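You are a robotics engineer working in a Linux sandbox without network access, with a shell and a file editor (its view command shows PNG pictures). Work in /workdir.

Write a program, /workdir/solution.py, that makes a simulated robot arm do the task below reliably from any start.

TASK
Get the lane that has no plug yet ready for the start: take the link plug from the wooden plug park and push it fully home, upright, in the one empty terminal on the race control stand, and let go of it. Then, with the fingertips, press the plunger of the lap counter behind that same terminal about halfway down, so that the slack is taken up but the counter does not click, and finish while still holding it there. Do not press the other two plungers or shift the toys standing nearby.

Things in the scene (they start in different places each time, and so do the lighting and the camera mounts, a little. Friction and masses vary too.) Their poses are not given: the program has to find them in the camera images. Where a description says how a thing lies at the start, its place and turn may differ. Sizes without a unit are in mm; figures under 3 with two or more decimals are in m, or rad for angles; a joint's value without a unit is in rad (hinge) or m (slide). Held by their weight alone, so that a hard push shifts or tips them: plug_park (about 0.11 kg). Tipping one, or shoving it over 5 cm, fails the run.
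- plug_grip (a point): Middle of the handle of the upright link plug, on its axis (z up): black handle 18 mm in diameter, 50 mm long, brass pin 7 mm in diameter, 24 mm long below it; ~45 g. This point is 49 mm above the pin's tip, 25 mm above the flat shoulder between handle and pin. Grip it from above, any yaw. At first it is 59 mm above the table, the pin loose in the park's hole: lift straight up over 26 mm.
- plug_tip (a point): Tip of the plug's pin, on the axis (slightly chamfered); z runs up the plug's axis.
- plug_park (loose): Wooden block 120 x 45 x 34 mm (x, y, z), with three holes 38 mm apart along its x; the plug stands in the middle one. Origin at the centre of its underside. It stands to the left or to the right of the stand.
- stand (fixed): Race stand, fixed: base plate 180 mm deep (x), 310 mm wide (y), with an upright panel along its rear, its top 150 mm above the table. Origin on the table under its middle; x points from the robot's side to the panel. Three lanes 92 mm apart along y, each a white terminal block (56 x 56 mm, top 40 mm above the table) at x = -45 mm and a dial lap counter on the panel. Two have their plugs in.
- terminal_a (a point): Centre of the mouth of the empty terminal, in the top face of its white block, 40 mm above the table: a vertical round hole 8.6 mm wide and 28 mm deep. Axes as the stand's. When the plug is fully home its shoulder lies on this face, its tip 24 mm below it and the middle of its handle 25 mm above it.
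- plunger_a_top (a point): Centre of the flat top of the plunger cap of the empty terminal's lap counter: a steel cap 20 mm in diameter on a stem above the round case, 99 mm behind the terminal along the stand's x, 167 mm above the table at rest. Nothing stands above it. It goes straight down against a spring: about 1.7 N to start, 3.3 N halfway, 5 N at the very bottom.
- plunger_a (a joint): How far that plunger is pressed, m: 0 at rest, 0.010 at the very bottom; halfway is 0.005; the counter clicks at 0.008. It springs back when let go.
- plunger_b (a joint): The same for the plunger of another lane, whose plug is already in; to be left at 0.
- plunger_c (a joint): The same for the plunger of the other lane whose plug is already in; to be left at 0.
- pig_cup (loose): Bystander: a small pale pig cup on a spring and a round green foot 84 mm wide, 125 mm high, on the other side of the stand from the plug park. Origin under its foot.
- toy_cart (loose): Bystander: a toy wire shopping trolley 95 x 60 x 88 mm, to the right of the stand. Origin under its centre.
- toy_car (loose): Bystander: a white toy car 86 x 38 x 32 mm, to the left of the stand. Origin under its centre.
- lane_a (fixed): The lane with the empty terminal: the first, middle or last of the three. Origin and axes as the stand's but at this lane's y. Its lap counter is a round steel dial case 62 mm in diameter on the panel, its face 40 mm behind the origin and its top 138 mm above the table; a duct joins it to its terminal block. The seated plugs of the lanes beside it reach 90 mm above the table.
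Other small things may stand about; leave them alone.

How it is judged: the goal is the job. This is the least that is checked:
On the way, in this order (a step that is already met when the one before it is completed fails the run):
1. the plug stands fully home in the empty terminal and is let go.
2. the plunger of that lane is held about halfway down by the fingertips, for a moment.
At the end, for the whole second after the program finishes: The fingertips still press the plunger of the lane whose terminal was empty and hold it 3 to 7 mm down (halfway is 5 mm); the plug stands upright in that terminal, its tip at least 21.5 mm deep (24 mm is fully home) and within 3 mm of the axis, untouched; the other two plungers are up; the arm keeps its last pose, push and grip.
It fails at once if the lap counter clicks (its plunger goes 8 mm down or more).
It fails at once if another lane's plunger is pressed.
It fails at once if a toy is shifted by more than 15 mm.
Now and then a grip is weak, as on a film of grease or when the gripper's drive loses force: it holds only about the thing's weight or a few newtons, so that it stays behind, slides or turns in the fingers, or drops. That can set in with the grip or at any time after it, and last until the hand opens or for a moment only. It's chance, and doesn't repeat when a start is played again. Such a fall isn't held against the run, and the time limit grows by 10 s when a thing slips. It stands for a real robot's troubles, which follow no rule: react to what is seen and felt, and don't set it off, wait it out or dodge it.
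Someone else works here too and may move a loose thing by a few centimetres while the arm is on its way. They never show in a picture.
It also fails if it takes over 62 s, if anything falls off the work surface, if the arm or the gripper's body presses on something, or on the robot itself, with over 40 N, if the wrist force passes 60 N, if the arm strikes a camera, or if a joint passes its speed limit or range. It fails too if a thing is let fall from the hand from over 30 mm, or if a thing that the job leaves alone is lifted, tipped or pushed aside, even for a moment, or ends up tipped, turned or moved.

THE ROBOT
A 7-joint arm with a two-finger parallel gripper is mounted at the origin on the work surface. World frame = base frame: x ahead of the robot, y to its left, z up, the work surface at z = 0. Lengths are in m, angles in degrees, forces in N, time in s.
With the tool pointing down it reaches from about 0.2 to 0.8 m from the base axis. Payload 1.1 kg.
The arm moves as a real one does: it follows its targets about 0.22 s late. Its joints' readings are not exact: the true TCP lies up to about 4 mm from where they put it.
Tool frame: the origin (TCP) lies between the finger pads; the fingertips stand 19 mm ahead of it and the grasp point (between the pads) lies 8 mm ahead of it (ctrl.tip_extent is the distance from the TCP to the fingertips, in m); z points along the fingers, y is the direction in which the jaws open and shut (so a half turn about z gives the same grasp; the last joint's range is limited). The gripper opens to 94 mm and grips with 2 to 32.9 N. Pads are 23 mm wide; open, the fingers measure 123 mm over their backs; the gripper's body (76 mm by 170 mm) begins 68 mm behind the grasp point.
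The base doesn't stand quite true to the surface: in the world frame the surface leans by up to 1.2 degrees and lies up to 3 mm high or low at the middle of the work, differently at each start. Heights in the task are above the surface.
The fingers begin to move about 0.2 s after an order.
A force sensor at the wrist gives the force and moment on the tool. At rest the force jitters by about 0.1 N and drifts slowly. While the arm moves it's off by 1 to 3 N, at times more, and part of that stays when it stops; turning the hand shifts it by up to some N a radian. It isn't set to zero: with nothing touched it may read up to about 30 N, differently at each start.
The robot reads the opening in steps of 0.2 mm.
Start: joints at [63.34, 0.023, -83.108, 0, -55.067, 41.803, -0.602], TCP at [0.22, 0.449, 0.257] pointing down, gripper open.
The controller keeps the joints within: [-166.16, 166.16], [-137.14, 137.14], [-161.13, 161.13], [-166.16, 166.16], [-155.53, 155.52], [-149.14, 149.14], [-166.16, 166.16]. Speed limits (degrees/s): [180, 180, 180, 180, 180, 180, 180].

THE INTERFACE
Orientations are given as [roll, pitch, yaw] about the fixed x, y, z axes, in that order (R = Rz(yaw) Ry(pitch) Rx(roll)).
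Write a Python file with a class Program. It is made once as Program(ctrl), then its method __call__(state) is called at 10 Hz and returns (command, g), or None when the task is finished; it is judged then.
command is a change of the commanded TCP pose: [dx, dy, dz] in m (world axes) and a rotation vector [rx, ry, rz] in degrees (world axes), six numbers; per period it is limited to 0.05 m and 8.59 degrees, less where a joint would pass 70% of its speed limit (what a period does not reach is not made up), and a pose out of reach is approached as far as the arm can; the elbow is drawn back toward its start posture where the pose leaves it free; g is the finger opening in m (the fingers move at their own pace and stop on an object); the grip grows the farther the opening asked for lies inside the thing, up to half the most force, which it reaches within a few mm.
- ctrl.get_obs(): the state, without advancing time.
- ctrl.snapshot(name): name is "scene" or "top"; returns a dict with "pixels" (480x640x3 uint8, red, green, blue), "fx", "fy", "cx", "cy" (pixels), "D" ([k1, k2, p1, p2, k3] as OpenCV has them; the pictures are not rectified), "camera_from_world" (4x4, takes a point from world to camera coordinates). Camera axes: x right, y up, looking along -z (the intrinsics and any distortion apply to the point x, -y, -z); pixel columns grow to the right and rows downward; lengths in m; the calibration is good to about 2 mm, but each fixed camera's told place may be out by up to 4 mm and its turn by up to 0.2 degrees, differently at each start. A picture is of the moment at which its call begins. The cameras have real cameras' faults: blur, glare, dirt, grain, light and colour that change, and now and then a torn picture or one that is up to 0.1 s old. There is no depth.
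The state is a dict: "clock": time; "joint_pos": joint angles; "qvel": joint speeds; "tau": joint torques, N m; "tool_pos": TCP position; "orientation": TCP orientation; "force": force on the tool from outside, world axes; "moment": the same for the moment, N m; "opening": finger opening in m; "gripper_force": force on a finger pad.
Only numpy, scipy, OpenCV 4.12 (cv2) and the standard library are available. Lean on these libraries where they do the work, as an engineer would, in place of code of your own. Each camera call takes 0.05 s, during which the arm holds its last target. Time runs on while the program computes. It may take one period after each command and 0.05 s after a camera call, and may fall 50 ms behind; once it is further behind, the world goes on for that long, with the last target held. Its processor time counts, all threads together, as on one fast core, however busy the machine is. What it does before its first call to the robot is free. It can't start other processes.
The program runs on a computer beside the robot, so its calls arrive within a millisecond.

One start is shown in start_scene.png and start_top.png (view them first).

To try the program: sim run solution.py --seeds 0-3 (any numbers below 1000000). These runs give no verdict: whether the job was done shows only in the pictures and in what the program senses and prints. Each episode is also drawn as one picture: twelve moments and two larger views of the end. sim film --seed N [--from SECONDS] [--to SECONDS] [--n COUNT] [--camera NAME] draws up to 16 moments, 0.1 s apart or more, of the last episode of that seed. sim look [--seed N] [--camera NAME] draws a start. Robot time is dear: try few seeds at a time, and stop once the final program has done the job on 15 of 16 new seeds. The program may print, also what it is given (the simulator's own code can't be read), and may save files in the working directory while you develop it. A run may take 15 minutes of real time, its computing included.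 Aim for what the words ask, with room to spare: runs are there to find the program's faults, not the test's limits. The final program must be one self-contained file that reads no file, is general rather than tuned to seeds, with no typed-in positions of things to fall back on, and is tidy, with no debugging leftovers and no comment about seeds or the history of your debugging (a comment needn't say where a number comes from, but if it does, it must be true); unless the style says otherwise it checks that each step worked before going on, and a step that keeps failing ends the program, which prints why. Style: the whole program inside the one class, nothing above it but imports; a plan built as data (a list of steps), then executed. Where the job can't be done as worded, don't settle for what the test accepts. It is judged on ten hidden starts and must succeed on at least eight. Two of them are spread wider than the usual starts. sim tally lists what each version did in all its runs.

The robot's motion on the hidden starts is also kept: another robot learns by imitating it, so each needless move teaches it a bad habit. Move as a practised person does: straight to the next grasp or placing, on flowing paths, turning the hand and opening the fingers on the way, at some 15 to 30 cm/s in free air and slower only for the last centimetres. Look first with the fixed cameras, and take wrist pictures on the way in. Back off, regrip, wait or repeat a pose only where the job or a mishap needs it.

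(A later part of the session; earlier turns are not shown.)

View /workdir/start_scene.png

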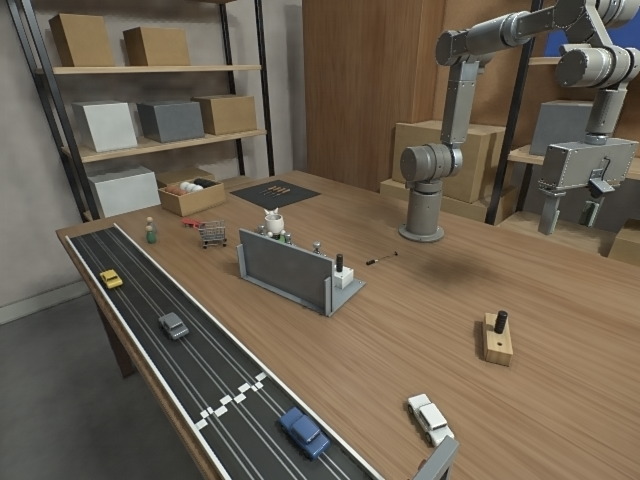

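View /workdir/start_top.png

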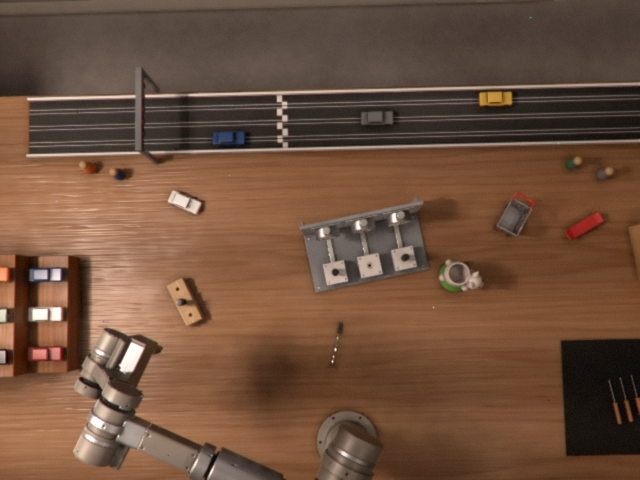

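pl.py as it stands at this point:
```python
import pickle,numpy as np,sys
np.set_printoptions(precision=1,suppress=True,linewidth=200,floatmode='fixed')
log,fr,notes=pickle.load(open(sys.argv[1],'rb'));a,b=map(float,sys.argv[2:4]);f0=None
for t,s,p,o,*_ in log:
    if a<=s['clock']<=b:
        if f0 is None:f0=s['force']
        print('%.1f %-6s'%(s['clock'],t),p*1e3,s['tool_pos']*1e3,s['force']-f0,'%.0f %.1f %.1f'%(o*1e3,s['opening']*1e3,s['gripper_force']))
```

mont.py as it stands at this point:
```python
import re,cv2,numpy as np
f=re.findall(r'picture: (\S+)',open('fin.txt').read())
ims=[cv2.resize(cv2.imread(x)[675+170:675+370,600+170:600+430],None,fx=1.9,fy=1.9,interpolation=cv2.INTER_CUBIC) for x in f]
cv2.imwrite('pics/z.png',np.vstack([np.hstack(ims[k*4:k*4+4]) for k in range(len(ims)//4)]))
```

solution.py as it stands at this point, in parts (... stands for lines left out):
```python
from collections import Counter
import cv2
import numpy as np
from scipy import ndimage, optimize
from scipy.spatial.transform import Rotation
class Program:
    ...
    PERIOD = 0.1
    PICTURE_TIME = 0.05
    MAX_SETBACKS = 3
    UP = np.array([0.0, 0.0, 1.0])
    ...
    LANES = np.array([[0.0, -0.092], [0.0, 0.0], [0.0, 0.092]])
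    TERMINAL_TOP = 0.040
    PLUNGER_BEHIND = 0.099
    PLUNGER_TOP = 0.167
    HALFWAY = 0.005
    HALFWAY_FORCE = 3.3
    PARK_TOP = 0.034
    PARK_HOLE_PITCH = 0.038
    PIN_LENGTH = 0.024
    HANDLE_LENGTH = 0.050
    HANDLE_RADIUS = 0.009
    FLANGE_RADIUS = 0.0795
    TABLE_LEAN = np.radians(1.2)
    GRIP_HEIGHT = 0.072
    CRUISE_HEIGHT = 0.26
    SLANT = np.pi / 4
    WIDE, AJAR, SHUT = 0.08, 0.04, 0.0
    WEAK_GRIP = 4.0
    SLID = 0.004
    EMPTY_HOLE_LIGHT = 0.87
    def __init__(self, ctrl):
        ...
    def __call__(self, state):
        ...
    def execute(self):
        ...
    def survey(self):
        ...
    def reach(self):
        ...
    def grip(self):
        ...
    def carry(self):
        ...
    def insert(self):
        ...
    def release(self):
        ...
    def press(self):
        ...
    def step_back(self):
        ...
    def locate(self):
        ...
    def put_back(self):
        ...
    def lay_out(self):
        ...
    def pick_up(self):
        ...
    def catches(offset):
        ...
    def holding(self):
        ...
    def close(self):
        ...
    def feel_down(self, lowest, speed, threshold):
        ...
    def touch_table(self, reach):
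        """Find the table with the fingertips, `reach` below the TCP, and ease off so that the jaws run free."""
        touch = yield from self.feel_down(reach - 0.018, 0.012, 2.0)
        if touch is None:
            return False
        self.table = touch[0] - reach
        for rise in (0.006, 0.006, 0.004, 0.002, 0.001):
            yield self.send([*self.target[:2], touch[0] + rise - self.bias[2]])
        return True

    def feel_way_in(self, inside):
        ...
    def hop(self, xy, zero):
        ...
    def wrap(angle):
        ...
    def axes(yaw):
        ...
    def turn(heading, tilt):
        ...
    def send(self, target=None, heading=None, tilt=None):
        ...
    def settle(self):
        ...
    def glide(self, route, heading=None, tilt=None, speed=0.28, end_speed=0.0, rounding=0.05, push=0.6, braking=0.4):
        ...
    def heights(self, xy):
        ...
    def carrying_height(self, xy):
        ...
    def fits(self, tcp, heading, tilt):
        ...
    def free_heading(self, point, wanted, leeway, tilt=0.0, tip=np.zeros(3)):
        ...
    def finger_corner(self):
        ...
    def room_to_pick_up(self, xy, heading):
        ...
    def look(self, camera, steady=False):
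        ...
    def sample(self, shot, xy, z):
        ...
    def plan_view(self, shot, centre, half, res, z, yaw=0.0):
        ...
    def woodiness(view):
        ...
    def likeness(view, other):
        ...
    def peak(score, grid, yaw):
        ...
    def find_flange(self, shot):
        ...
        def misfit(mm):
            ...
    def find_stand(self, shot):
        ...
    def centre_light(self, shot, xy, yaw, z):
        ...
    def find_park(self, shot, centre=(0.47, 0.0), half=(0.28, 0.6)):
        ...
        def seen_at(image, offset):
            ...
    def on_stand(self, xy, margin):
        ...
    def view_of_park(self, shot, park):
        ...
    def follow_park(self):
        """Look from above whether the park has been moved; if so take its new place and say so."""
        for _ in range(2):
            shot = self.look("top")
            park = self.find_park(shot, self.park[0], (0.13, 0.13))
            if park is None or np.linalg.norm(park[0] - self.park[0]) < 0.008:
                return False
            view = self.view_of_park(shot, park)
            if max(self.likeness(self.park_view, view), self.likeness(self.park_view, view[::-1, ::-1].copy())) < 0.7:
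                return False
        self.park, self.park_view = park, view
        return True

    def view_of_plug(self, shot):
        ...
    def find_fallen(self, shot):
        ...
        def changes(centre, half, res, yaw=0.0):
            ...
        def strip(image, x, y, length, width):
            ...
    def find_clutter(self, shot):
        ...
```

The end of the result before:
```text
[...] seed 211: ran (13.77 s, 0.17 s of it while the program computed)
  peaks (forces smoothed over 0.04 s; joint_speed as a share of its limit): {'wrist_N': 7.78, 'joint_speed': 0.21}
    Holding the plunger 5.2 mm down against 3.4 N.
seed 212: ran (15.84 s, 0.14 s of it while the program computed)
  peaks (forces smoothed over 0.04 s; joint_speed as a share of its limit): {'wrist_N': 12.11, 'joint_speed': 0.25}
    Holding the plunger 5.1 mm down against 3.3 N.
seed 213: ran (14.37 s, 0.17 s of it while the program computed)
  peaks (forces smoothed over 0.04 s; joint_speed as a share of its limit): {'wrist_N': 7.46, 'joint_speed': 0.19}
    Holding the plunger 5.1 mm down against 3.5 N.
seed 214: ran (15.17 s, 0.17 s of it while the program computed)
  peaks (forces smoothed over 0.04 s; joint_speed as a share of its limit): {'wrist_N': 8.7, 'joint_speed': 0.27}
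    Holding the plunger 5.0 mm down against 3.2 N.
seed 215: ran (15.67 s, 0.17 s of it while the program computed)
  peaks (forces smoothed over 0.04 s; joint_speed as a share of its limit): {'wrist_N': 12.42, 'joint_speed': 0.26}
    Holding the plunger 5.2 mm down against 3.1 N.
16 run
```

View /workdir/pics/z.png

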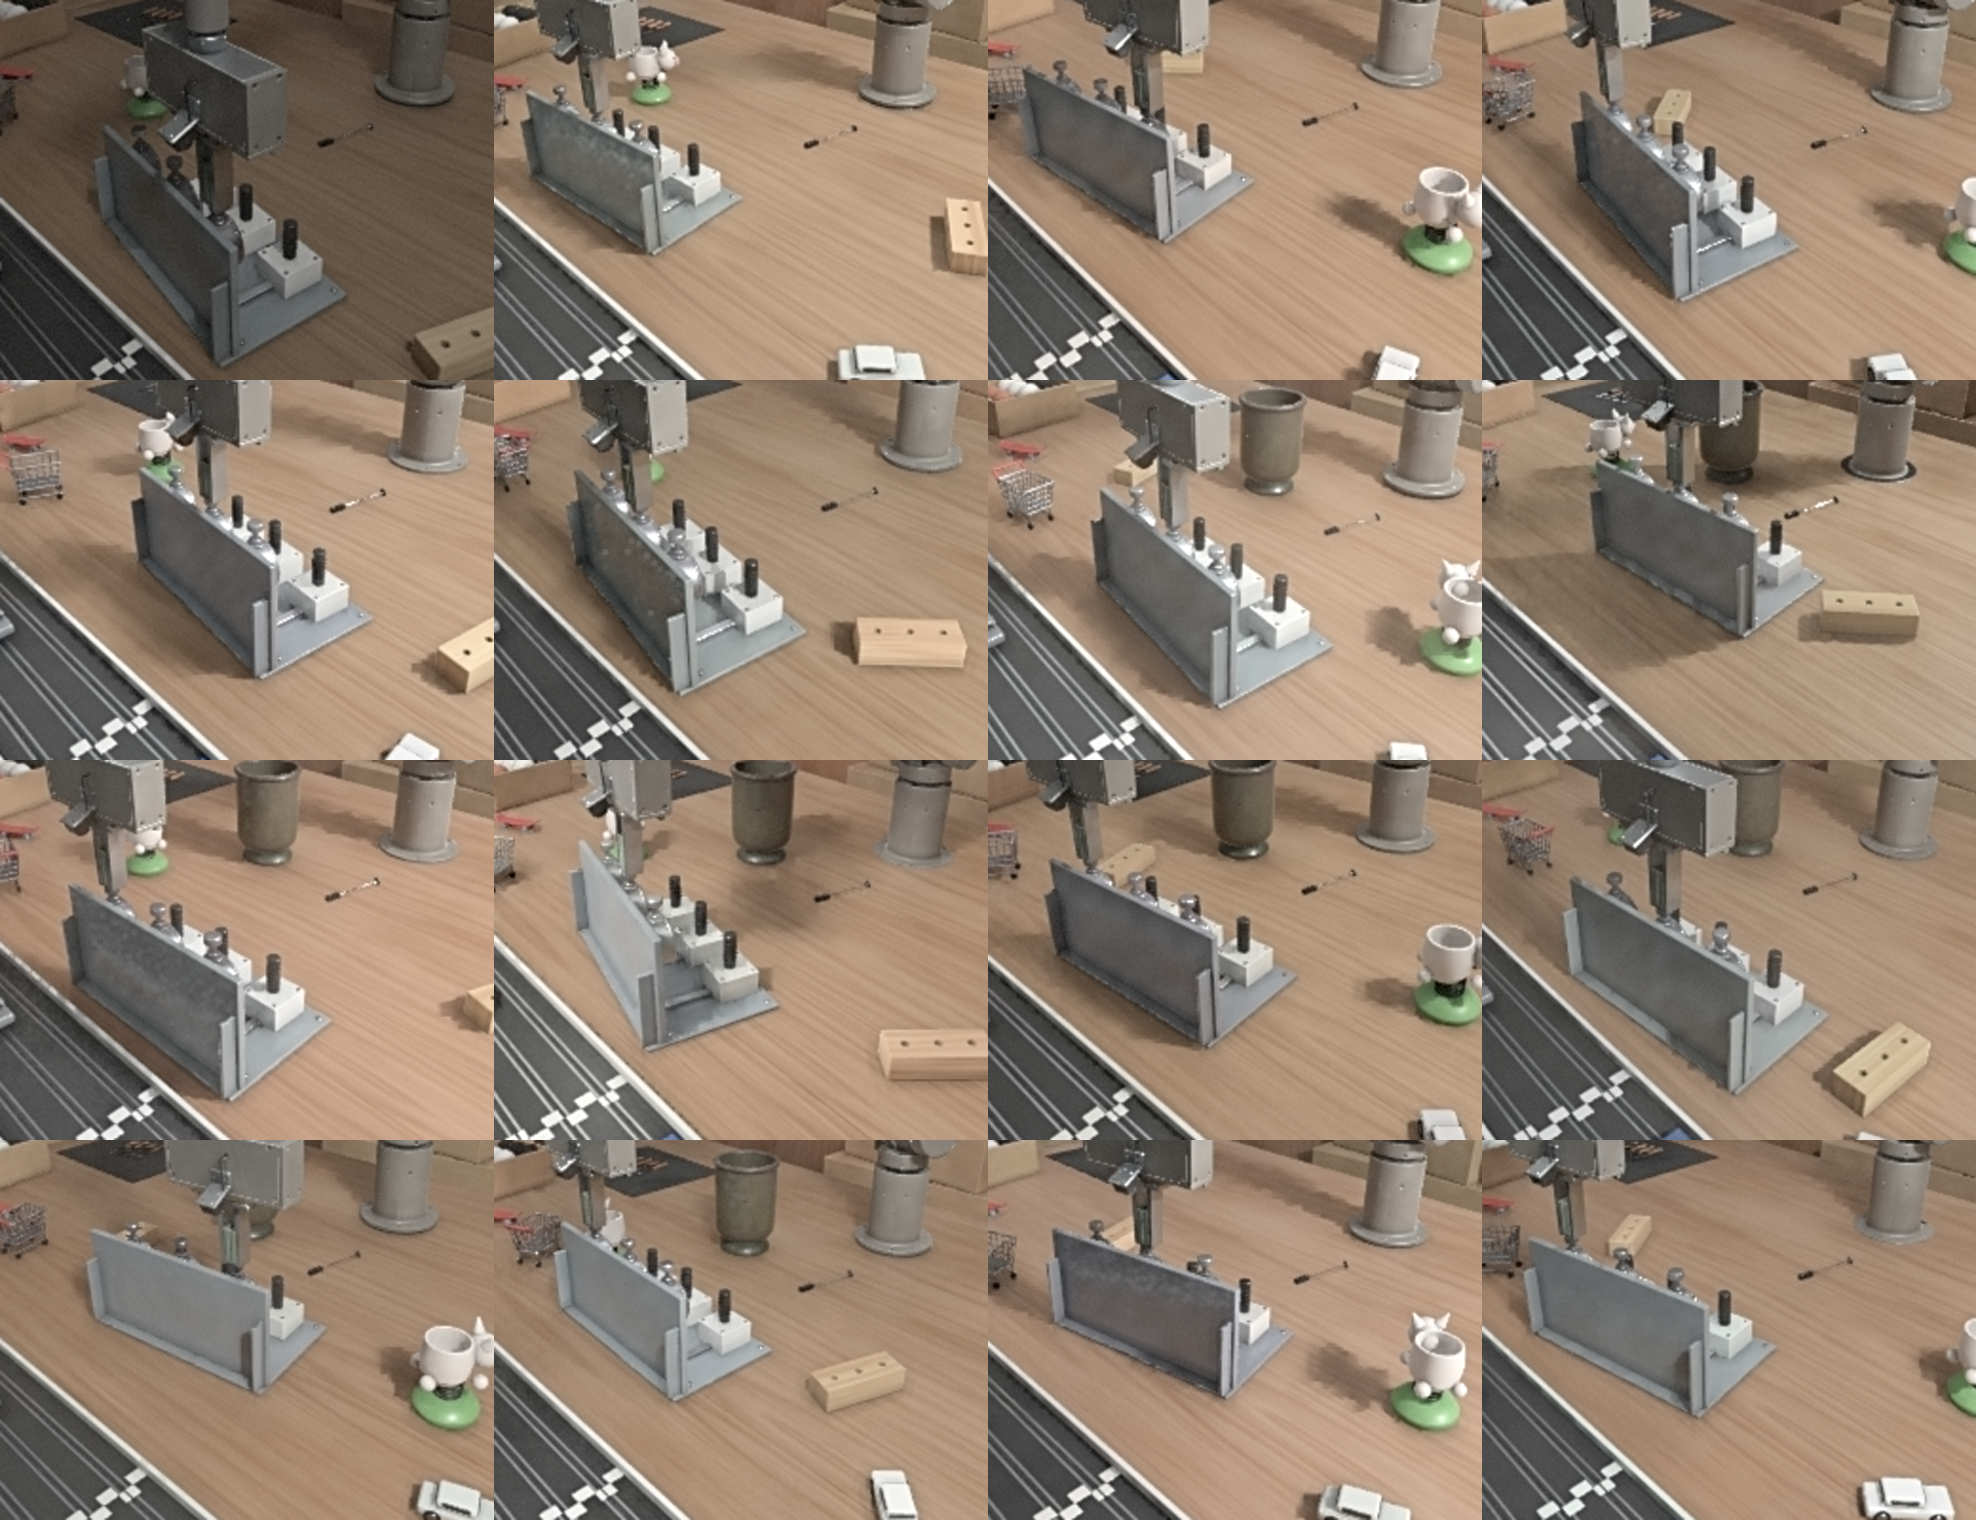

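```bash
cd /workdir; sim tally | tail -2; python3 mk.py inj1.py; sim run dev.py --seeds 5-7 | grep -v -e drawn -e printed -e runs/ ; cp pics/$(ls -t pics | grep film | head -1) pics/z2.png
cat > inj3.py <<'E'
    def survey(s):
        r=yield from Base.survey(s)
        if not hasattr(s,'did'): s.did=1;return 'injected','unseen'
        return r
    def carry(s):
        s.held['table']=-.02;s.free_heading=lambda *a:s.stand[1]
        return (yield from Base.carry(s))
E
python3 mk.py inj3.py; sim run dev.py --seeds 3 | grep -v -e printed -e runs/; sim tally | tail -4; sim film --seed 207 --from 8 --to 11.5 --n 8 --camera top
```

View /workdir/pics/z2.png

```text
version 10, dev.py: 8 runs, on seeds 8-10,12-13,15-16; peak wrist force 21 N, highest fall 2 mm, largest shift of a thing to be left alone 3 mm
version 11, solution.py as it stands: 16 runs, on seeds 200-215; peak wrist force 13 N, highest fall 0 mm, largest shift of a thing to be left alone 4 mm
seed 5: ran (36.41 s, 0.46 s of it while the program computed)
  peaks (forces smoothed over 0.04 s; joint_speed as a share of its limit): {'wrist_N': 36.09, 'joint_speed': 0.46}
    carry: the plug slipped out of the fingers
      fallen (array([ 408.8, -174.7]), np.float64(72.0))
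    locate: the plug has fallen over
     30.8 aim [0. 0.] first/last [0.3 0.2 2.9] [  1.8   0.8 -20.1] F [0.6 0.3 5.5] doubt 15
    Holding the plunger 5.1 mm down against 3.2 N.
     cap 3.7 depth 5.1 force 3.2
seed 6: ran (36.41 s, 0.46 s of it while the program computed)
  peaks (forces smoothed over 0.04 s; joint_speed as a share of its limit): {'wrist_N': 32.01, 'joint_speed': 0.46}
    carry: the plug slipped out of the fingers
      fallen (array([507.9, -96.3]), np.float64(78.0))
    locate: the plug has fallen over
     27.4 aim [0. 0.] first/last [0.1 0.3 1.9] [0.1 0.3 1.9] F [-1.8 -2.   9.7] doubt 14
     30.7 aim [-1. -3.] first/last [ 0.1 -3.8 -0.3] [  0.8  -2.7 -21.8] F [ 1.4 -3.4  8.5] doubt 14
    Holding the plunger 5.2 mm down against 3.4 N.
     cap 2.8 depth 5.2 force 3.4
seed 7: ran (34.2 s, 0.5 s of it while the program computed)
  peaks (forces smoothed over 0.04 s; joint_speed as a share of its limit): {'wrist_N': 14.54, 'joint_speed': 0.47}
    carry: the plug slipped out of the fingers
      fallen (array([491.6, 244.9]), np.float64(275.0))
    locate: the plug has fallen over
     28.6 aim [0. 0.] first/last [-0.3  0.3 -7.8] [  1.8  -0.2 -29.5] F [-4.9 -5.5 12.2] doubt 14
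    Holding the plunger 5.0 mm down against 3.5 N.
     cap 4.0 depth 5.0 force 3.5
3 run
seed 3: ran (20.83 s, 0.28 s of it while the program computed)
  peaks (forces smoothed over 0.04 s; joint_speed as a share of its limit): {'wrist_N': 17.93, 'joint_speed': 0.26}
    survey: injected
     11.1 aim [0. 0.] first/last [-0.2  0.  -5.5] [-0.2  0.  -5.5] F [-3.4 -0.2 13.6] doubt 15
     13.6 aim [ 2.  -0.5] first/last [ 1.9 -0.9 -1.1] [ 1.5 -0.8 -5.4] F [-3.3  0.1 17.1] doubt 15
    Holding the plunger 5.1 mm down against 3.3 N.
     cap 3.6 depth 5.1 force 3.4
seed 3 drawn, picture: /workdir/pics/film_134_3.png
1 run
version 10, dev.py: 8 runs, on seeds 8-10,12-13,15-16; peak wrist force 21 N, highest fall 2 mm, largest shift of a thing to be left alone 3 mm
version 11, solution.py as it stands: 16 runs, on seeds 200-215; peak wrist force 13 N, highest fall 0 mm, largest shift of a thing to be left alone 4 mm
version 12, dev.py: 3 runs, on seeds 5-7; peak wrist force 36 N, highest fall 105 mm, largest shift of a thing to be left alone 3 mm
version 13, dev.py: 1 runs, on seeds 3; peak wrist force 18 N, highest fall 1 mm, largest shift of a thing to be left alone 0 mm
picture: /workdir/pics/part_2_207.png
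```

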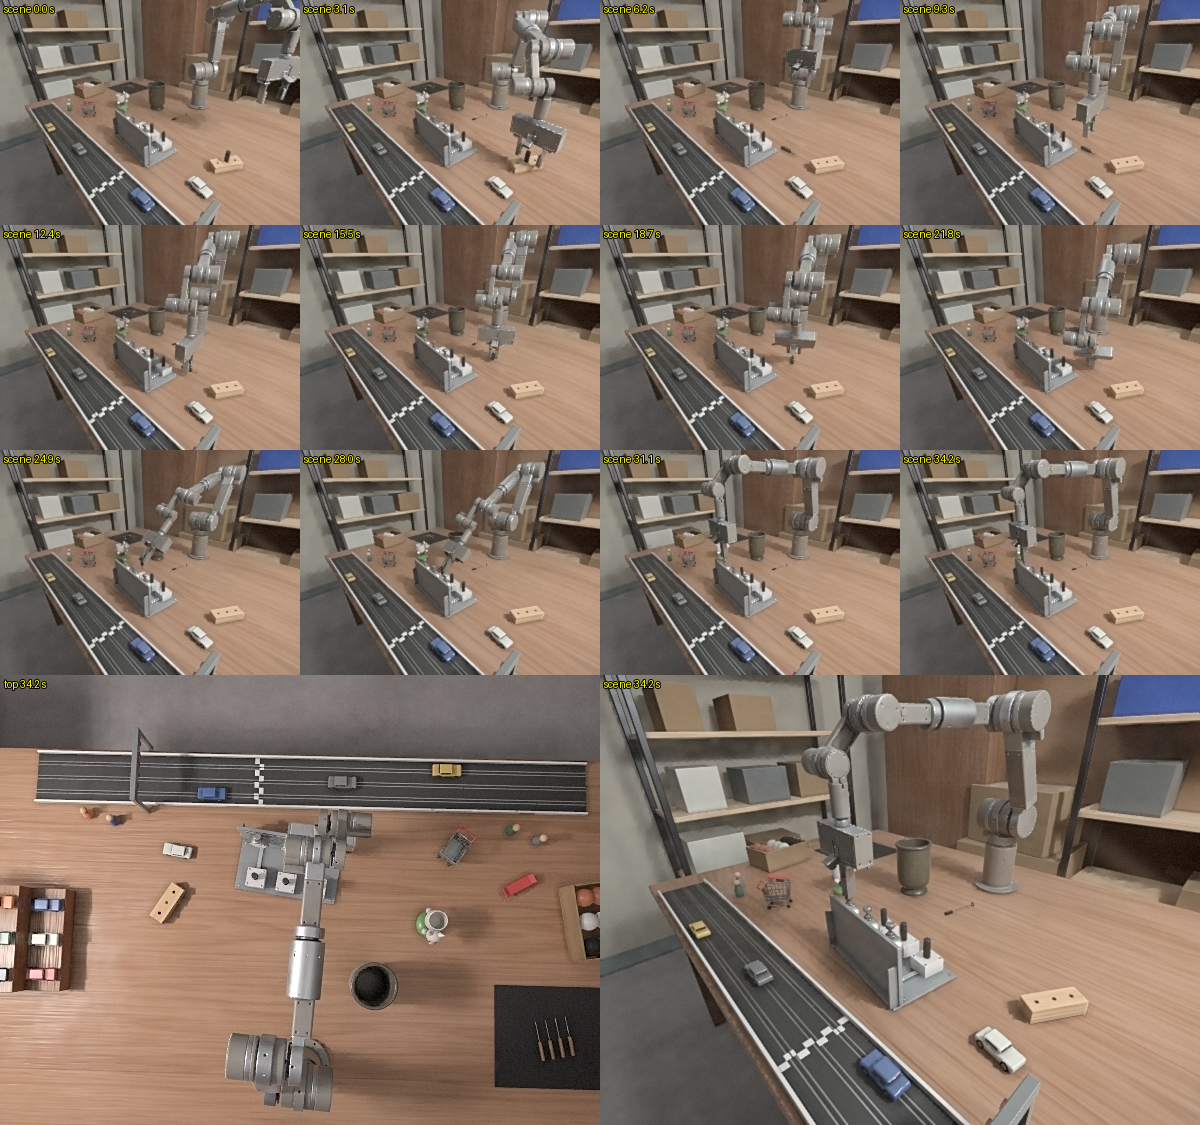

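```bash
cd /workdir; python3 - <<'E'
import pickle,numpy as np,glob,os
for f in sorted(glob.glob('runs/*.pk'),key=os.path.getmtime)[-4:-1]:
    log=pickle.load(open(f,'rb'))[0]
    F=np.array([s['force'] for _,s,*_ in log]);d=np.linalg.norm(F[4:]-F[:-4],axis=1);k=d.argmax()+4
    print(f,log[k][0],log[k][1]['clock'],d.max())
    if d.max()>20: os.system('python3 pl.py %s %f %f'%(f,log[k][1]['clock']-1.5,log[k][1]['clock']+.2))
E
```

```text
12.0 lay_out [507.9 -96.3  24.2] [508.1 -95.9  28.8] [0.0 0.0 0.0] 40 40.0 0.0
12.1 lay_out [507.9 -96.3  33.4] [508.2 -95.9  28.2] [-1.0  0.5  7.9] 40 40.0 4.1
12.2 lay_out [507.9 -96.3  33.4] [508.2 -95.9  28.2] [-1.7  0.5 11.2] 40 40.0 5.6
12.3 lay_out [507.9 -96.3  31.4] [508.2 -95.9  28.2] [-1.7  0.6 11.2] 40 40.0 5.7
12.4 lay_out [507.9 -96.3  29.4] [508.2 -95.9  28.2] [0.1 0.2 9.9] 40 40.0 5.0
12.5 lay_out [507.9 -96.3  28.4] [508.1 -95.9  28.2] [0.7 0.2 9.5] 40 40.0 4.8
12.6 lay_out [507.9 -96.3  28.4] [508.1 -95.9  28.2] [0.6 0.0 9.5] 0 40.0 4.8
12.7 lay_out [507.9 -96.3  28.4] [508.1 -95.9  28.2] [0.8 0.1 9.5] 0 40.0 4.8
12.8 lay_out [507.9 -96.3  28.4] [508.1 -95.9  28.2] [0.7 0.2 9.4] 0 40.0 4.8
12.9 lay_out [507.9 -96.3  28.4] [502.7 -94.8  27.7] [-15.6   4.9  18.0] 0 27.5 9.6
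13.0 lay_out [507.9 -96.3  28.4] [498.2 -93.8  27.5] [-16.2   6.2  26.3] 0 17.7 20.7
13.1 lay_out [507.9 -96.3  34.4] [498.2 -93.8  27.5] [-16.1   6.0  26.7] 0 17.7 21.0
13.2 lay_out [507.9 -96.3  46.4] [498.2 -93.8  27.5] [-16.0   6.0  26.6] 0 17.7 21.0
13.3 lay_out [507.9 -96.3  61.2] [498.2 -93.8  27.6] [-15.8   5.8  19.2] 0 17.7 18.2
13.4 lay_out [507.9 -96.3  76.0] [502.3 -94.8  29.8] [ 0.1 -0.3 -1.3] 0 17.5 16.4
13.5 lay_out [507.9 -96.3  90.8] [503.9 -95.1  39.2] [-0.3  1.4 -2.3] 0 17.5 16.4
13.6 lay_out [507.9 -96.3 105.6] [506.0 -95.5  55.7] [ 0.4  1.0 -1.5] 0 17.5 16.4
13.7 lay_out [507.9 -96.3 120.4] [507.9 -95.9  73.0] [-0.2  0.2 -1.4] 0 17.5 16.4
18.8 lay_out [ 411.1 -183.0   14.6] [ 411.3 -182.7   19.2] [0.0 0.0 0.0] 0 17.5 16.4
18.9 lay_out [ 411.1 -183.0   13.4] [ 411.3 -182.7   18.0] [-0.3  0.1  0.1] 0 17.5 16.4
19.0 lay_out [ 411.1 -183.0   22.5] [ 411.3 -182.7   17.0] [-1.7  0.5  8.2] 0 17.5 19.7
19.1 lay_out [ 411.1 -183.0   22.5] [ 411.3 -182.7   17.0] [-1.9  0.5 12.5] 0 17.5 21.7
19.2 lay_out [ 411.1 -183.0   20.5] [ 411.3 -182.7   17.0] [-2.0  0.6 12.4] 0 17.5 21.7
19.3 lay_out [ 411.1 -183.0   18.5] [ 411.3 -182.7   17.0] [ 0.1 -0.4 10.4] 0 17.5 20.8
19.4 lay_out [ 411.1 -183.0   17.5] [ 411.3 -182.7   17.0] [ 0.5 -0.6  9.9] 0 17.5 20.5
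19.5 lay_out [ 411.1 -183.0   17.5] [ 411.3 -182.7   17.0] [ 0.5 -0.6  9.8] 45 17.5 20.5
19.6 lay_out [ 411.1 -183.0   17.5] [ 411.3 -182.7   17.0] [ 0.5 -0.6  9.9] 45 17.5 20.5
19.7 lay_out [ 411.1 -183.0   17.5] [ 411.3 -182.7   17.0] [ 0.6 -0.6  9.8] 45 17.5 20.5
19.8 pick_up [ 411.1 -183.0   23.5] [ 409.4 -187.2   17.3] [ -7.5 -16.8  18.5] 40 29.9 9.6
19.9 pick_up [ 411.1 -183.0   30.0] [ 407.6 -191.5   17.6] [-11.7 -21.9  28.6] 40 42.6 14.5
20.0 pick_up [ 411.1 -183.0   36.6] [ 407.8 -191.3   17.7] [-3.4 -8.3  6.8] 40 44.6 3.5
20.1 pick_up [ 411.2 -183.1   43.2] [ 407.7 -186.1   18.7] [-0.4 -0.3  0.4] 40 40.6 0.0
20.2 pick_up [ 411.3 -183.1   49.7] [ 405.5 -184.4   23.6] [-0.4 -0.1 -0.4] 40 40.0 0.0
20.3 pick_up [ 411.6 -183.2   56.3] [ 407.3 -184.6   32.5] [-0.4  0.5 -0.1] 40 40.0 0.0
20.4 pick_up [ 411.9 -183.4   62.8] [ 409.5 -184.9   43.3] [ 0.2  0.4 -0.5] 40 40.0 0.0
20.5 pick_up [ 412.5 -183.6   69.3] [ 411.4 -185.1   53.0] [0.8 0.3 0.1] 40 40.0 0.0
runs/18751_32552.pk lay_out 13.5083 33.29901608210638
runs/18751_32554.pk press 29.2 15.355982553778848
runs/18751_32551.pk pick_up 20.3083 38.13338821562193
```

```bash
cd /workdir; python3 - <<'E'
s=open('solution.py').read()
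a=s[s.index("        self.table = touch[0] - reach\n"):s.index("        return True\n\n    def feel_way_in")]
s=s.replace(a,'''        height, zero = touch
        self.table = height - reach
        level = np.array([*self.target[:2], height - self.bias[2]])
        # The joints stick: it takes a target well above to unload the fingers.
        for rise in np.arange(0.009, 0.02, 0.001):
            yield self.send(level + rise * self.UP)
            if self.force[2] - zero < 2:
                break
        for tick in range(12):
            yield self.send(level + 0.0015 * self.UP)
            if tick >= 2 and self.pos[2] - height < 0.003:
                break
''')
open('solution.py','w').write(s)
E
python3 mk.py inj1.py; sim run dev.py --seeds 4-6 | grep -v -e drawn -e printed; python3 - <<'E'
import pickle,numpy as np,glob,os
for f in sorted(glob.glob('runs/*.pk'),key=os.path.getmtime)[-3:]:
    log=pickle.load(open(f,'rb'))[0]
    for a,b in zip(log,log[1:]):
        if a[3]!=b[3] and b[0] in('lay_out','pick_up'):
            z=[round(l[1]['tool_pos'][2]*1e3,1) for l in log if -1.5<l[1]['clock']-b[1]['clock']<.6]
            if min(z)<40: print(b[0],b[3],*z)
E
```

```text
seed 4: ran (33.33 s, 0.48 s of it while the program computed)
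  peaks (forces smoothed over 0.04 s; joint_speed as a share of its limit): {'wrist_N': 14.11, 'joint_speed': 0.45}
    carry: the plug slipped out of the fingers
      fallen (array([422.7,  93.2]), np.float64(275.0))
    locate: the plug has fallen over
     27.8 aim [0. 0.] first/last [ 0.9  0.3 -2.9] [  0.9   1.6 -24.5] F [-1.3 -0.8  5.9] doubt 12
    Holding the plunger 5.0 mm down against 3.1 N.
     cap 4.7 depth 5.0 force 3.2
      runs/18855_5624.pk reach 0.0, grip 2.9, carry 4.1, step_back 5.0, locate 6.4, lay_out 6.5, pick_up 16.9, carry 21.6, insert 24.7, release 27.8, press 28.1
seed 5: ran (36.93 s, 0.47 s of it while the program computed)
  peaks (forces smoothed over 0.04 s; joint_speed as a share of its limit): {'wrist_N': 14.37, 'joint_speed': 0.46}
    carry: the plug slipped out of the fingers
      fallen (array([ 408.8, -174.7]), np.float64(72.0))
    locate: the plug has fallen over
     31.3 aim [0. 0.] first/last [0.2 0.2 4.4] [  2.2   0.6 -19. ] F [-0.9 -1.7  8.1] doubt 15
    Holding the plunger 5.1 mm down against 3.2 N.
     cap 3.7 depth 5.1 force 3.3
      runs/18855_5625.pk reach 0.0, grip 4.6, carry 5.8, step_back 6.7, locate 8.1, lay_out 8.2, pick_up 19.8, carry 25.4, insert 28.4, release 31.3, press 31.6
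seed 6: ran (36.7 s, 0.45 s of it while the program computed)
  peaks (forces smoothed over 0.04 s; joint_speed as a share of its limit): {'wrist_N': 11.17, 'joint_speed': 0.47}
    carry: the plug slipped out of the fingers
      fallen (array([507.9, -96.3]), np.float64(78.0))
    locate: the plug has fallen over
     27.7 aim [0. 0.] first/last [0.2 0.3 3.5] [0.2 0.3 3.5] F [-0.8 -1.8  9.3] doubt 14
     31.0 aim [-1. -3.] first/last [ 0.1 -3.9  1.2] [  0.8  -2.6 -20.1] F [ 0.5 -2.5  7.5] doubt 14
    Holding the plunger 5.2 mm down against 3.6 N.
     cap 2.8 depth 5.2 force 3.6
      runs/18855_5626.pk reach 0.0, grip 4.3, carry 5.5, step_back 6.5, locate 8.1, lay_out 8.2, pick_up 18.0, carry 22.9, insert 25.9, release 31.0, press 31.3
3 run
lay_out 0.0 40.0 37.3 35.6 34.1 32.7 31.4 30.1 28.8 28.2 28.2 28.2 28.6 29.7 30.2 30.2 30.2 30.2 30.3 30.3 30.4
lay_out 0.045 52.1 44.7 39.9 37.3 35.5 34.0 32.7 31.3 30.4 30.0 30.0 30.8 32.6 33.2 33.2 33.2 33.3 33.3 33.4 34.4
pick_up 0.04 37.3 35.5 34.0 32.7 31.3 30.4 30.0 30.0 30.8 32.6 33.2 33.2 33.2 33.3 33.3 33.4 34.4 36.7 41.7 48.2
pick_up 0.0 32.5 31.3 30.0 28.4 26.8 25.6 25.5 25.5 26.0 28.9 29.8 29.8 29.8 29.4 29.0 28.7 28.6 28.5 28.4 28.4
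lay_out 0.0 34.0 32.6 31.3 30.1 28.8 27.6 26.4 25.2 24.3 24.3 24.3 24.9 26.7 27.3 27.2 27.3 27.4 27.4 27.4 27.3 27.4
lay_out 0.045 40.4 37.4 35.6 34.1 32.7 31.3 30.1 28.8 27.6 27.1 27.1 27.1 27.6 29.2 29.7 29.7 29.7 29.8 29.8 29.9 31.0
pick_up 0.04 32.7 31.3 30.1 28.8 27.6 27.1 27.1 27.1 27.6 29.2 29.7 29.7 29.7 29.8 29.8 29.9 31.0 33.5 38.8 45.5
pick_up 0.0 34.5 33.2 32.0 30.9 29.7 28.6 27.5 27.1 26.9 27.0 27.5 30.2 30.8 30.4 30.3 30.2 30.0 29.7 29.6 29.6
lay_out 0.0 26.4 25.2 24.0 22.8 21.6 20.4 19.2 18.0 17.0 16.9 16.9 17.7 19.7 20.2 20.2 20.3 20.4 20.4 20.1 20.1 20.1
lay_out 0.045 28.8 27.6 26.4 25.2 24.0 22.8 21.6 20.4 19.9 19.9 19.9 20.6 22.2 22.6 22.6 22.6 22.7 22.8 22.8 23.5
pick_up 0.04 25.2 24.0 22.8 21.6 20.4 19.9 19.9 19.9 20.6 22.2 22.6 22.6 22.6 22.7 22.8 22.8 23.5 26.3 32.3 39.4
pick_up 0.0 24.3 23.0 21.8 20.6 19.6 19.4 19.4 19.9 22.7 23.5 23.5 23.5 23.4 23.2 22.9 22.8 22.7 22.7 22.7 22.6 22.6
```

```bash
cd /workdir; sed -n 1,262p solution.py; grep -n -i -e seed -e debug -e 'open(' solution.py; wc -l solution.py; sim run solution.py --seeds 300-315 > fin.txt; grep -v -e drawn -e printed -e peaks fin.txt; sim tally | tail -1; python3 mont.py
```

View /workdir/pics/z.png

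```text
from collections import Counter

import cv2
import numpy as np
from scipy import ndimage, optimize
from scipy.spatial.transform import Rotation


class Program:
    """Plug the empty lane of the race stand, then hold its lap counter's plunger halfway down.

    The top camera finds the stand and the park; the force sensor guides the contacts.

    Lengths are in m, angles in rad, forces in N. The hand's orientation is a heading (its jaws
    close across it) and a tilt (the fingers point ahead along the heading when it is positive).
    A step is a generator of commands. It returns None, or (what happened, the plan to go on with).
    """

    PERIOD = 0.1
    PICTURE_TIME = 0.05
    MAX_SETBACKS = 3
    UP = np.array([0.0, 0.0, 1.0])

    # The stand's frame used here has its origin under the middle terminal.
    LANES = np.array([[0.0, -0.092], [0.0, 0.0], [0.0, 0.092]])
    TERMINAL_TOP = 0.040
    PLUNGER_BEHIND = 0.099
    PLUNGER_TOP = 0.167
    HALFWAY = 0.005
    HALFWAY_FORCE = 3.3
    PARK_TOP = 0.034
    PARK_HOLE_PITCH = 0.038
    PIN_LENGTH = 0.024
    HANDLE_LENGTH = 0.050
    HANDLE_RADIUS = 0.009
    FLANGE_RADIUS = 0.0795
    TABLE_LEAN = np.radians(1.2)

    GRIP_HEIGHT = 0.072
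    CRUISE_HEIGHT = 0.26
    SLANT = np.pi / 4
    WIDE, AJAR, SHUT = 0.08, 0.04, 0.0
    WEAK_GRIP = 4.0
    SLID = 0.004
    EMPTY_HOLE_LIGHT = 0.87

    def __init__(self, ctrl):
        cv2.setNumThreads(1)
        self.ctrl = ctrl
        deliver = [self.carry, self.insert, self.release, self.press]
        self.plans = {
            "start": [self.survey, self.reach, self.grip, *deliver],
            "unseen": [self.step_back, self.survey, self.reach, self.grip, *deliver],
            "lost": [self.step_back, self.locate],
            "parked": [self.reach, self.grip, *deliver],
            "regrip": [self.grip, *deliver],
            "slid": [self.put_back, self.grip, *deliver],
            "fallen": [self.lay_out, self.pick_up, *deliver],
            "seated": [self.press],
            "stuck": [self.release, self.press],
        }
        self.camera_shift = self.clutter = None
        self.unmoved = 0.86
        self.pause = 0.0
        self.speed = 0.0
        self.bias = np.zeros(3)
        self.commands = self.execute()

    def __call__(self, state):
        self.state = state
        self.pos, self.force = np.array(state["tool_pos"]), np.array(state["force"])
        return next(self.commands, None)

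    def execute(self):
        self.target = self.pos
        self.heading = self.wrap(np.radians(self.state["orientation"][2]) + np.pi)
        self.tilt = 0.0
        self.opening = self.state["opening"]
        setbacks = Counter()
        todo = list(self.plans["start"])
        while todo:
            self.step = todo.pop(0)
            outcome = yield from self.step()
            if outcome:
                reason, plan = outcome
                setbacks[reason] += 1
                print(f"{self.step.__name__}: {reason}")
                if plan == "stop" or setbacks[reason] > self.MAX_SETBACKS:
                    print(f"Giving up: {reason}.")
                    return
                todo = list(self.plans[plan])

    # ------------------------------------------------------------------ steps

    def survey(self):
        """Find the stand, its empty terminal and the park."""
        shot = self.first_top = self.look("top", steady=True)
        if self.camera_shift is None:
            self.camera_shift = self.find_flange(shot)
        self.stand = self.find_stand(shot)
        if self.stand is None:
            return "the stand is not to be seen", "unseen"
        mouths = self.stand[0] + self.LANES @ self.axes(self.stand[1])
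        light = np.array([self.centre_light(shot, xy, self.stand[1], self.TERMINAL_TOP) for xy in mouths])
        if light.max() - np.median(light) < 0.1:
            return "no terminal looks empty", "unseen"
        self.terminal = mouths[light.argmax()]
        self.plugged_light = (light.max() + np.median(light)) / 2
        self.park = self.find_park(shot)
        if self.park is None:
            return "the park is not to be seen", "unseen"
        self.parked_light = (self.centre_light(shot, *self.park, self.PARK_TOP) + self.EMPTY_HOLE_LIGHT) / 2
        self.park_view = self.view_of_park(shot, self.park)
        yield from ()  # no motion is needed

    def reach(self):
        """Bring the open jaws down around the parked plug, watching that it stays where it was."""
        self.opening = self.WIDE
        looks = [0.11, 0.17, 0.23, 0.29, 0.35]
        moved = True
        while moved:
            xy, moved, checked = self.park[0], False, False
            side_view = self.view_of_plug(self.look("scene"))
            heading = self.free_heading([*xy, self.GRIP_HEIGHT - 0.01], self.stand[1], np.pi / 2)
            if heading is None:
                return "there is no room for the hand at the park", "stop"
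            route = [[*xy, self.target[2]], [*xy, self.GRIP_HEIGHT]]
            for command in self.glide(route, heading, 0.0, rounding=0.11, braking=0.25):
                yield command
                left = np.linalg.norm(self.pos[:2] - xy)
                if looks and left < looks[-1]:
                    looks = [distance for distance in looks if distance < left]
                    moved = self.follow_park()
                    if moved:
                        break
                if self.pos[2] > 0.17:
                    free = self.force[2]
                elif not checked:
                    checked = True
                    if all(self.likeness(side_view, self.view_of_plug(self.look("scene"))) < self.unmoved for _ in range(2)):
                        self.unmoved -= 0.3  # in case it was only the arm's shadow
                        return "the plug is no longer where it was", "lost"
                elif self.force[2] - free > 8:
                    return "a finger came down on something", "lost"

    def grip(self):
        """Close on the handle and draw the pin straight out of the park."""
        if not (yield from self.close()):
            return "the jaws closed on no plug", "lost"
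        self.bias = self.pos - self.target
        # How the plug is held: the hand's tilt with the plug upright, its tip from the TCP, the table's
        # height, and how far off the tip may be sideways (spread) and in height (doubt).
        self.held = dict(tilt=0.0, tip=(self.PARK_TOP - self.PIN_LENGTH - self.pos[2]) * self.UP,
                         table=0.0, spread=0.002, doubt=0.005)
        foot = self.target
        self.gripped_at = foot, self.heading
        outward = np.r_[foot[:2], 0] / np.linalg.norm(foot[:2])
        # The joints stick as they reverse, which pulls the hand inward: lead it outward meanwhile.
        for rise, lead in ((0.003, 0.0015), (0.007, 0.0025), (0.012, 0.0025), (0.019, 0.0015), (0.028, 0.001)):
            yield self.send(foot + rise * self.UP + lead * outward)
            if self.state["gripper_force"] < self.WEAK_GRIP:
                self.opening = self.AJAR
                yield self.send(foot)
                yield from self.settle()
                return "the grip is weak", "regrip"

    def carry(self):
        """Take the plug to just above the empty terminal, upright."""
        held = self.held
        self.mouth = np.array([*self.terminal, self.TERMINAL_TOP + held["table"]])
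        heading = self.free_heading(self.mouth - self.PIN_LENGTH * self.UP, self.stand[1], np.pi / 6, held["tilt"], held["tip"])
        if heading is None:
            return "there is no room for the hand at the terminal", "stop"
        self.mouth[:2] -= held["tip"][:2] @ self.axes(heading)
        self.mouth[2] -= held["tip"][2]
        self.doubt = held["doubt"] + self.TABLE_LEAN * np.linalg.norm(self.terminal - self.pos[:2])
        high = self.carrying_height(self.terminal)
        goal = self.mouth - self.bias
        route = [[*self.target[:2], high], [*goal[:2], high], goal + (self.doubt + 0.002) * self.UP]
        for command in self.glide(route, heading, held["tilt"], rounding=0.06, end_speed=0.015, braking=0.25):
            yield command
            if not self.holding():
                return "the plug slipped out of the fingers", "lost"
            if self.pos[2] > self.mouth[2] + 0.05 or self.target[2] > self.pos[2]:
                free = self.force[2]
            elif self.force[2] - free > 6 and np.linalg.norm(self.pos[:2] - self.mouth[:2]) < 0.02:
                yield self.send([*goal[:2], self.pos[2] + 0.012])
                yield from self.settle()
                break

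    def insert(self):
        """Push the plug home. Where the pin lands beside the hole, try the likeliest other place."""
        offsets = np.stack(np.mgrid[-24:25, -24:25], -1) * 0.0005
        spread = np.linalg.norm(offsets, axis=-1) / self.held["spread"]
        odds = np.exp(-spread ** 2 / 2) + 0.02 * np.exp(-spread ** 2 / 12)
        inside = self.mouth[2] - self.doubt
        for _ in range(12):
            first, last, zero = yield from self.feel_way_in(inside)
            if not self.holding():
                return "the plug slipped out of the fingers", "lost"
            if last is None:
                return "the plug met no stop", "lost"
            # Home: stopped lower than the face can lie, or a pin's length below the chamfer's touch.
            if last[2] < inside or abs(first[2] - last[2] - self.PIN_LENGTH + 0.002) < 0.003:
                return None
            if last[2] - self.pos[2] > self.SLID:
                return "the plug slides in the fingers", "stop" if self.held["tilt"] else "slid"
            odds *= 1 - 0.97 * self.catches(self.mouth[:2] + offsets - last[:2])
            chance = cv2.filter2D(odds, -1, self.catches(offsets), borderType=cv2.BORDER_CONSTANT)
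            best = np.unravel_index(chance.argmax(), chance.shape)
            stop = self.pos
            inside = stop[2] - 0.008
            in_hole = yield from self.hop(self.mouth[:2] + offsets[best], zero)
            if in_hole:
                yield self.send(stop - self.bias - 0.002 * self.UP)
                yield from self.settle()
                return None
        return "the hole was not found", "stop"

    def release(self):
        """Open the jaws where they are."""
        self.opening = self.AJAR + 0.005
        rest = [*self.target[:2], max(self.target[2], self.pos[2] - self.bias[2])]
        for _ in range(10):
            yield self.send(rest)
            if self.state["opening"] > 0.024:
                return None
        return "the jaws did not open", "stuck"

    def press(self):
        """Feel for the plunger's cap with the closed fingertips and take it halfway down."""
        cap = self.terminal + self.PLUNGER_BEHIND * self.axes(self.stand[1])[0]
        rest = self.PLUNGER_TOP + self.ctrl.tip_extent
        high = max(rest + 0.035, self.target[2])
        route = [[*self.target[:2], high], [*cap, high], [*cap, rest + 0.013]]
        for command in self.glide(route, self.stand[1], 0.0, speed=0.22, end_speed=0.01, braking=0.25):
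            if self.pos[2] > 0.125:
                self.opening = self.SHUT
            yield command
        touch = yield from self.feel_down(rest - 0.014, 0.01, 1.0)
        if touch is None:
            return "the plunger was not felt", "seated"
        top, zero = touch
        goal = top - self.HALFWAY
        yield self.send([*cap, goal - self.bias[2]])
        forces = []
        while len(forces) < 6 or (abs(self.pos[2] - goal) > 0.0004 and len(forces) < 15):
            yield self.send()
            forces.append(self.force[2] - zero)
        depth, load = top - self.pos[2], np.mean(forces[-3:])
        if abs(depth - self.HALFWAY) > 0.001 or abs(load - self.HALFWAY_FORCE) > 0.6:
            return "the plunger does not feel halfway down", "seated"
        print(f"Holding the plunger {depth * 1e3:.1f} mm down against {load:.1f} N.")

    # ------------------------------------------------------------------ steps after a mishap

    def step_back(self):
        """Draw the hand up and in, out of the top camera's way."""
        self.opening = self.WIDE if self.pos[2] > 0.11 else max(self.opening, self.AJAR)
        xy = self.target[:2]
        route = [[*xy, self.CRUISE_HEIGHT], [*(0.23 * xy / np.linalg.norm(xy)), self.CRUISE_HEIGHT]]
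        azimuth = np.arctan2(xy[1], xy[0])
778 solution.py
seed 300: ran (16.18 s, 0.18 s of it while the program computed)
    Holding the plunger 5.0 mm down against 3.3 N.
seed 301: ran (16.39 s, 0.19 s of it while the program computed)
    Holding the plunger 5.1 mm down against 3.3 N.
seed 302: ran (15.97 s, 0.17 s of it while the program computed)
    Holding the plunger 5.2 mm down against 3.0 N.
seed 303: ran (14.06 s, 0.16 s of it while the program computed)
    Holding the plunger 5.1 mm down against 3.0 N.
seed 304: ran (16.63 s, 0.13 s of it while the program computed)
    Holding the plunger 5.1 mm down against 3.6 N.
seed 305: ran (15.45 s, 0.15 s of it while the program computed)
    Holding the plunger 5.1 mm down against 3.2 N.
seed 306: ran (16.05 s, 0.15 s of it while the program computed)
    Holding the plunger 5.1 mm down against 3.3 N.
seed 307: ran (15.65 s, 0.15 s of it while the program computed)
    Holding the plunger 5.2 mm down against 3.3 N.
seed 308: ran (14.25 s, 0.15 s of it while the program computed)
    Holding the plunger 5.1 mm down against 3.0 N.
seed 309: ran (16.45 s, 0.15 s of it while the program computed)
    Holding the plunger 5.2 mm down against 3.0 N.
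seed 310: ran (14.41 s, 0.16 s of it while the program computed)
    Holding the plunger 5.1 mm down against 3.1 N.
seed 311: ran (15.17 s, 0.17 s of it while the program computed)
    Holding the plunger 5.1 mm down against 3.3 N.
seed 312: ran (15.75 s, 0.15 s of it while the program computed)
    Holding the plunger 5.2 mm down against 3.1 N.
seed 313: ran (16.24 s, 0.14 s of it while the program computed)
    Holding the plunger 5.1 mm down against 3.3 N.
seed 314: ran (16.75 s, 0.15 s of it while the program computed)
    Holding the plunger 5.0 mm down against 3.4 N.
seed 315: ran (15.86 s, 0.16 s of it while the program computed)
    Holding the plunger 5.1 mm down against 3.6 N.
16 run
version 15, solution.py as it stands: 16 runs, on seeds 300-315; peak wrist force 20 N, highest fall 0 mm, largest shift of a thing to be left alone 3 mm
```

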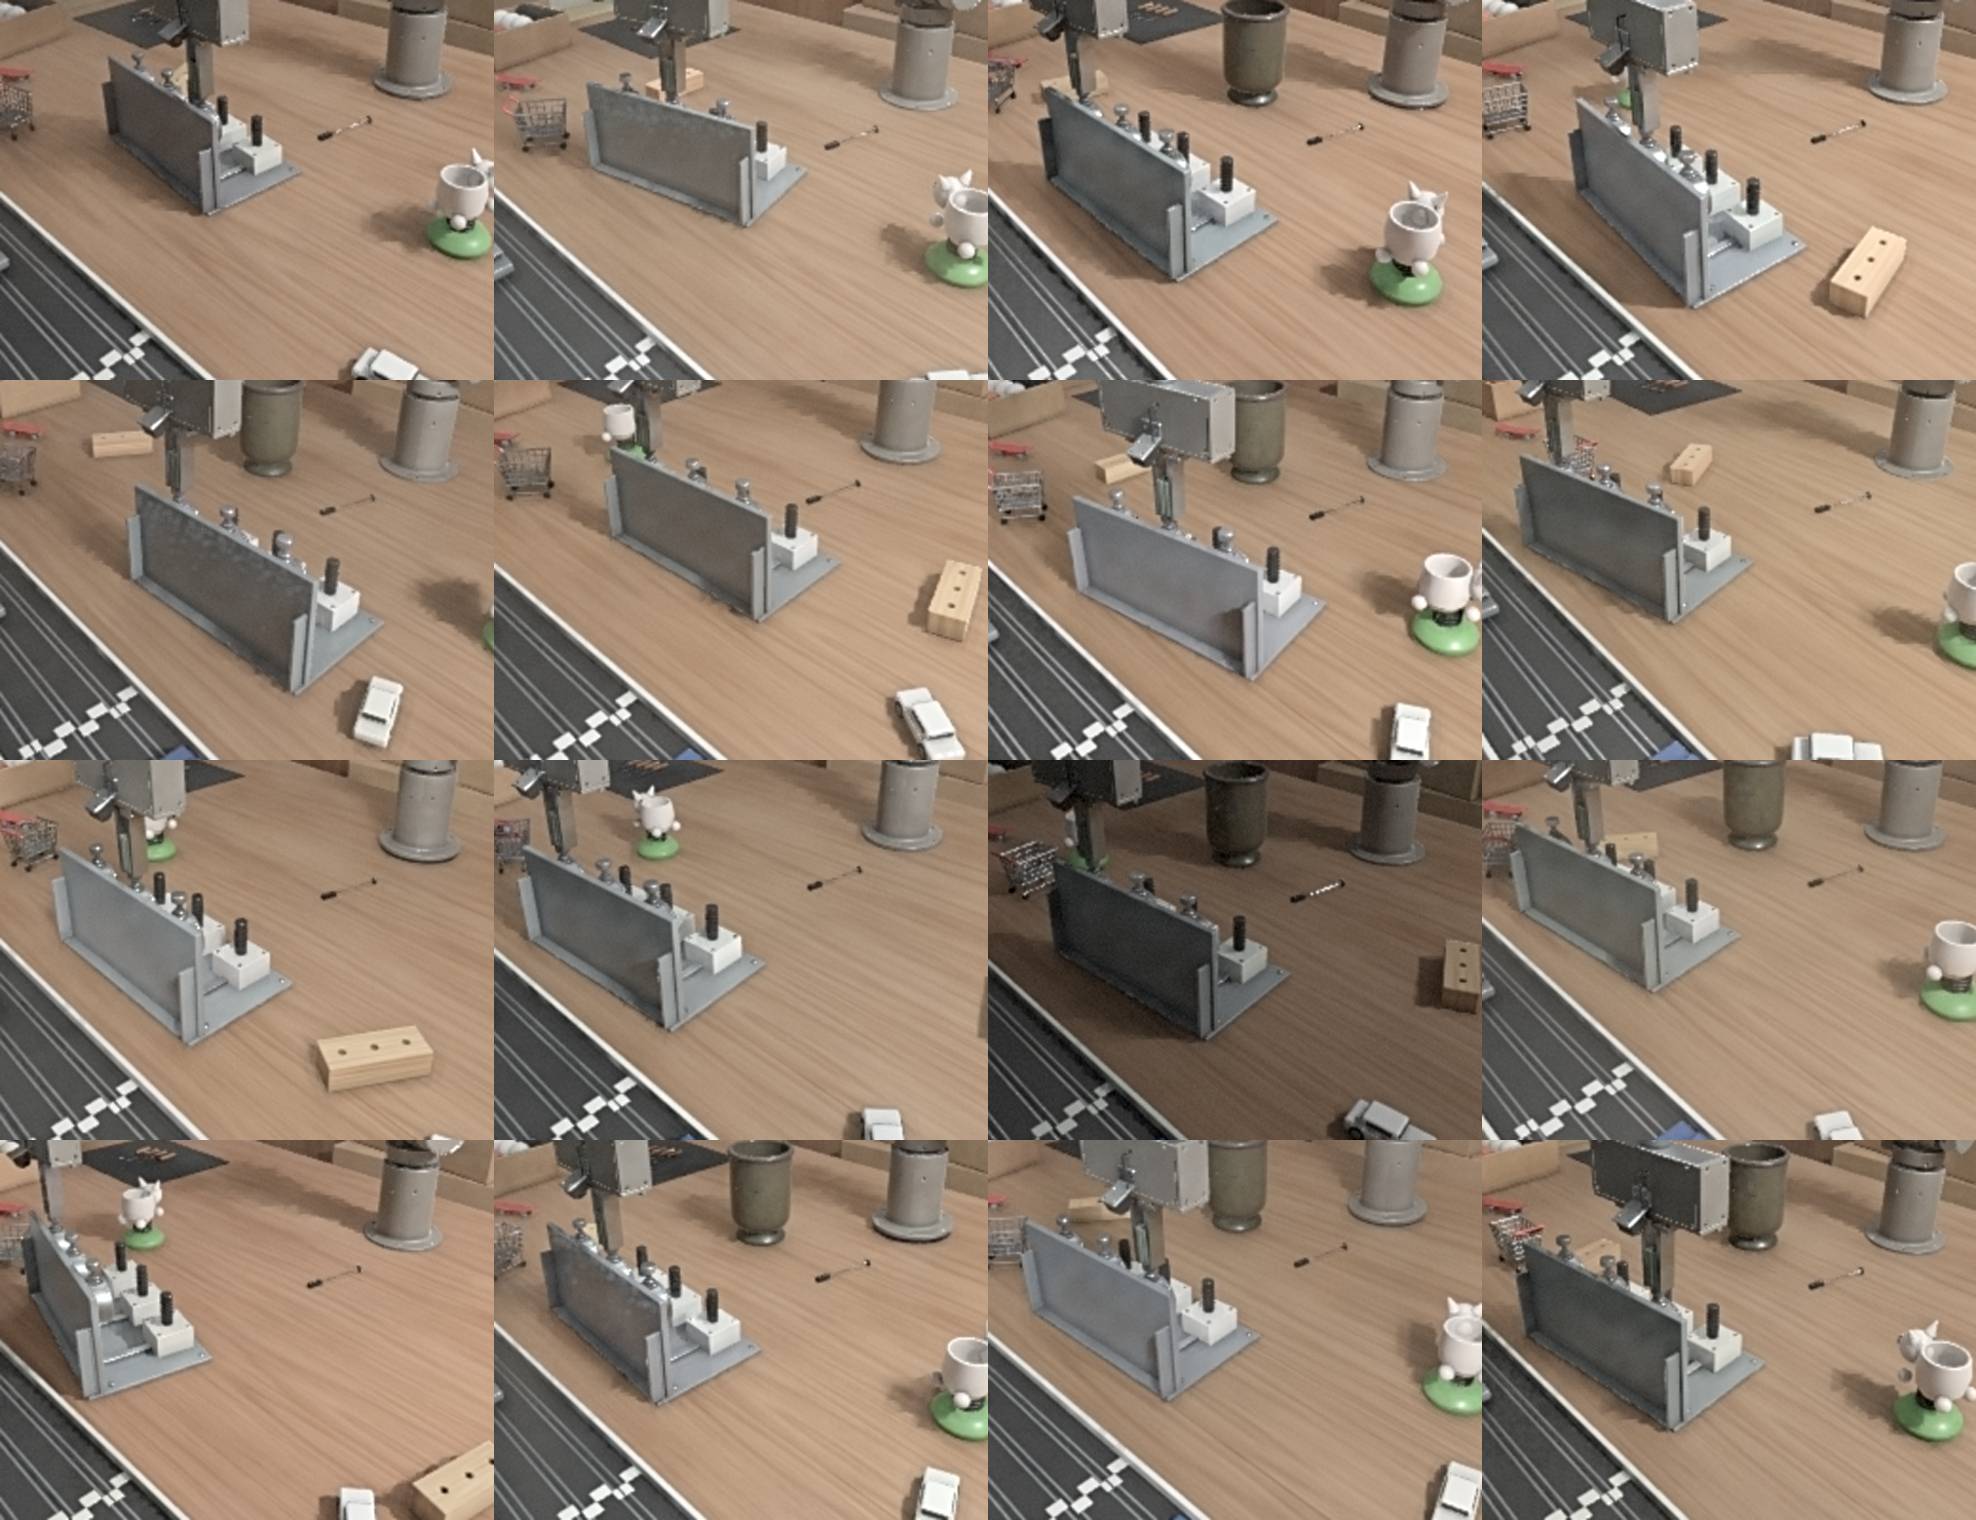

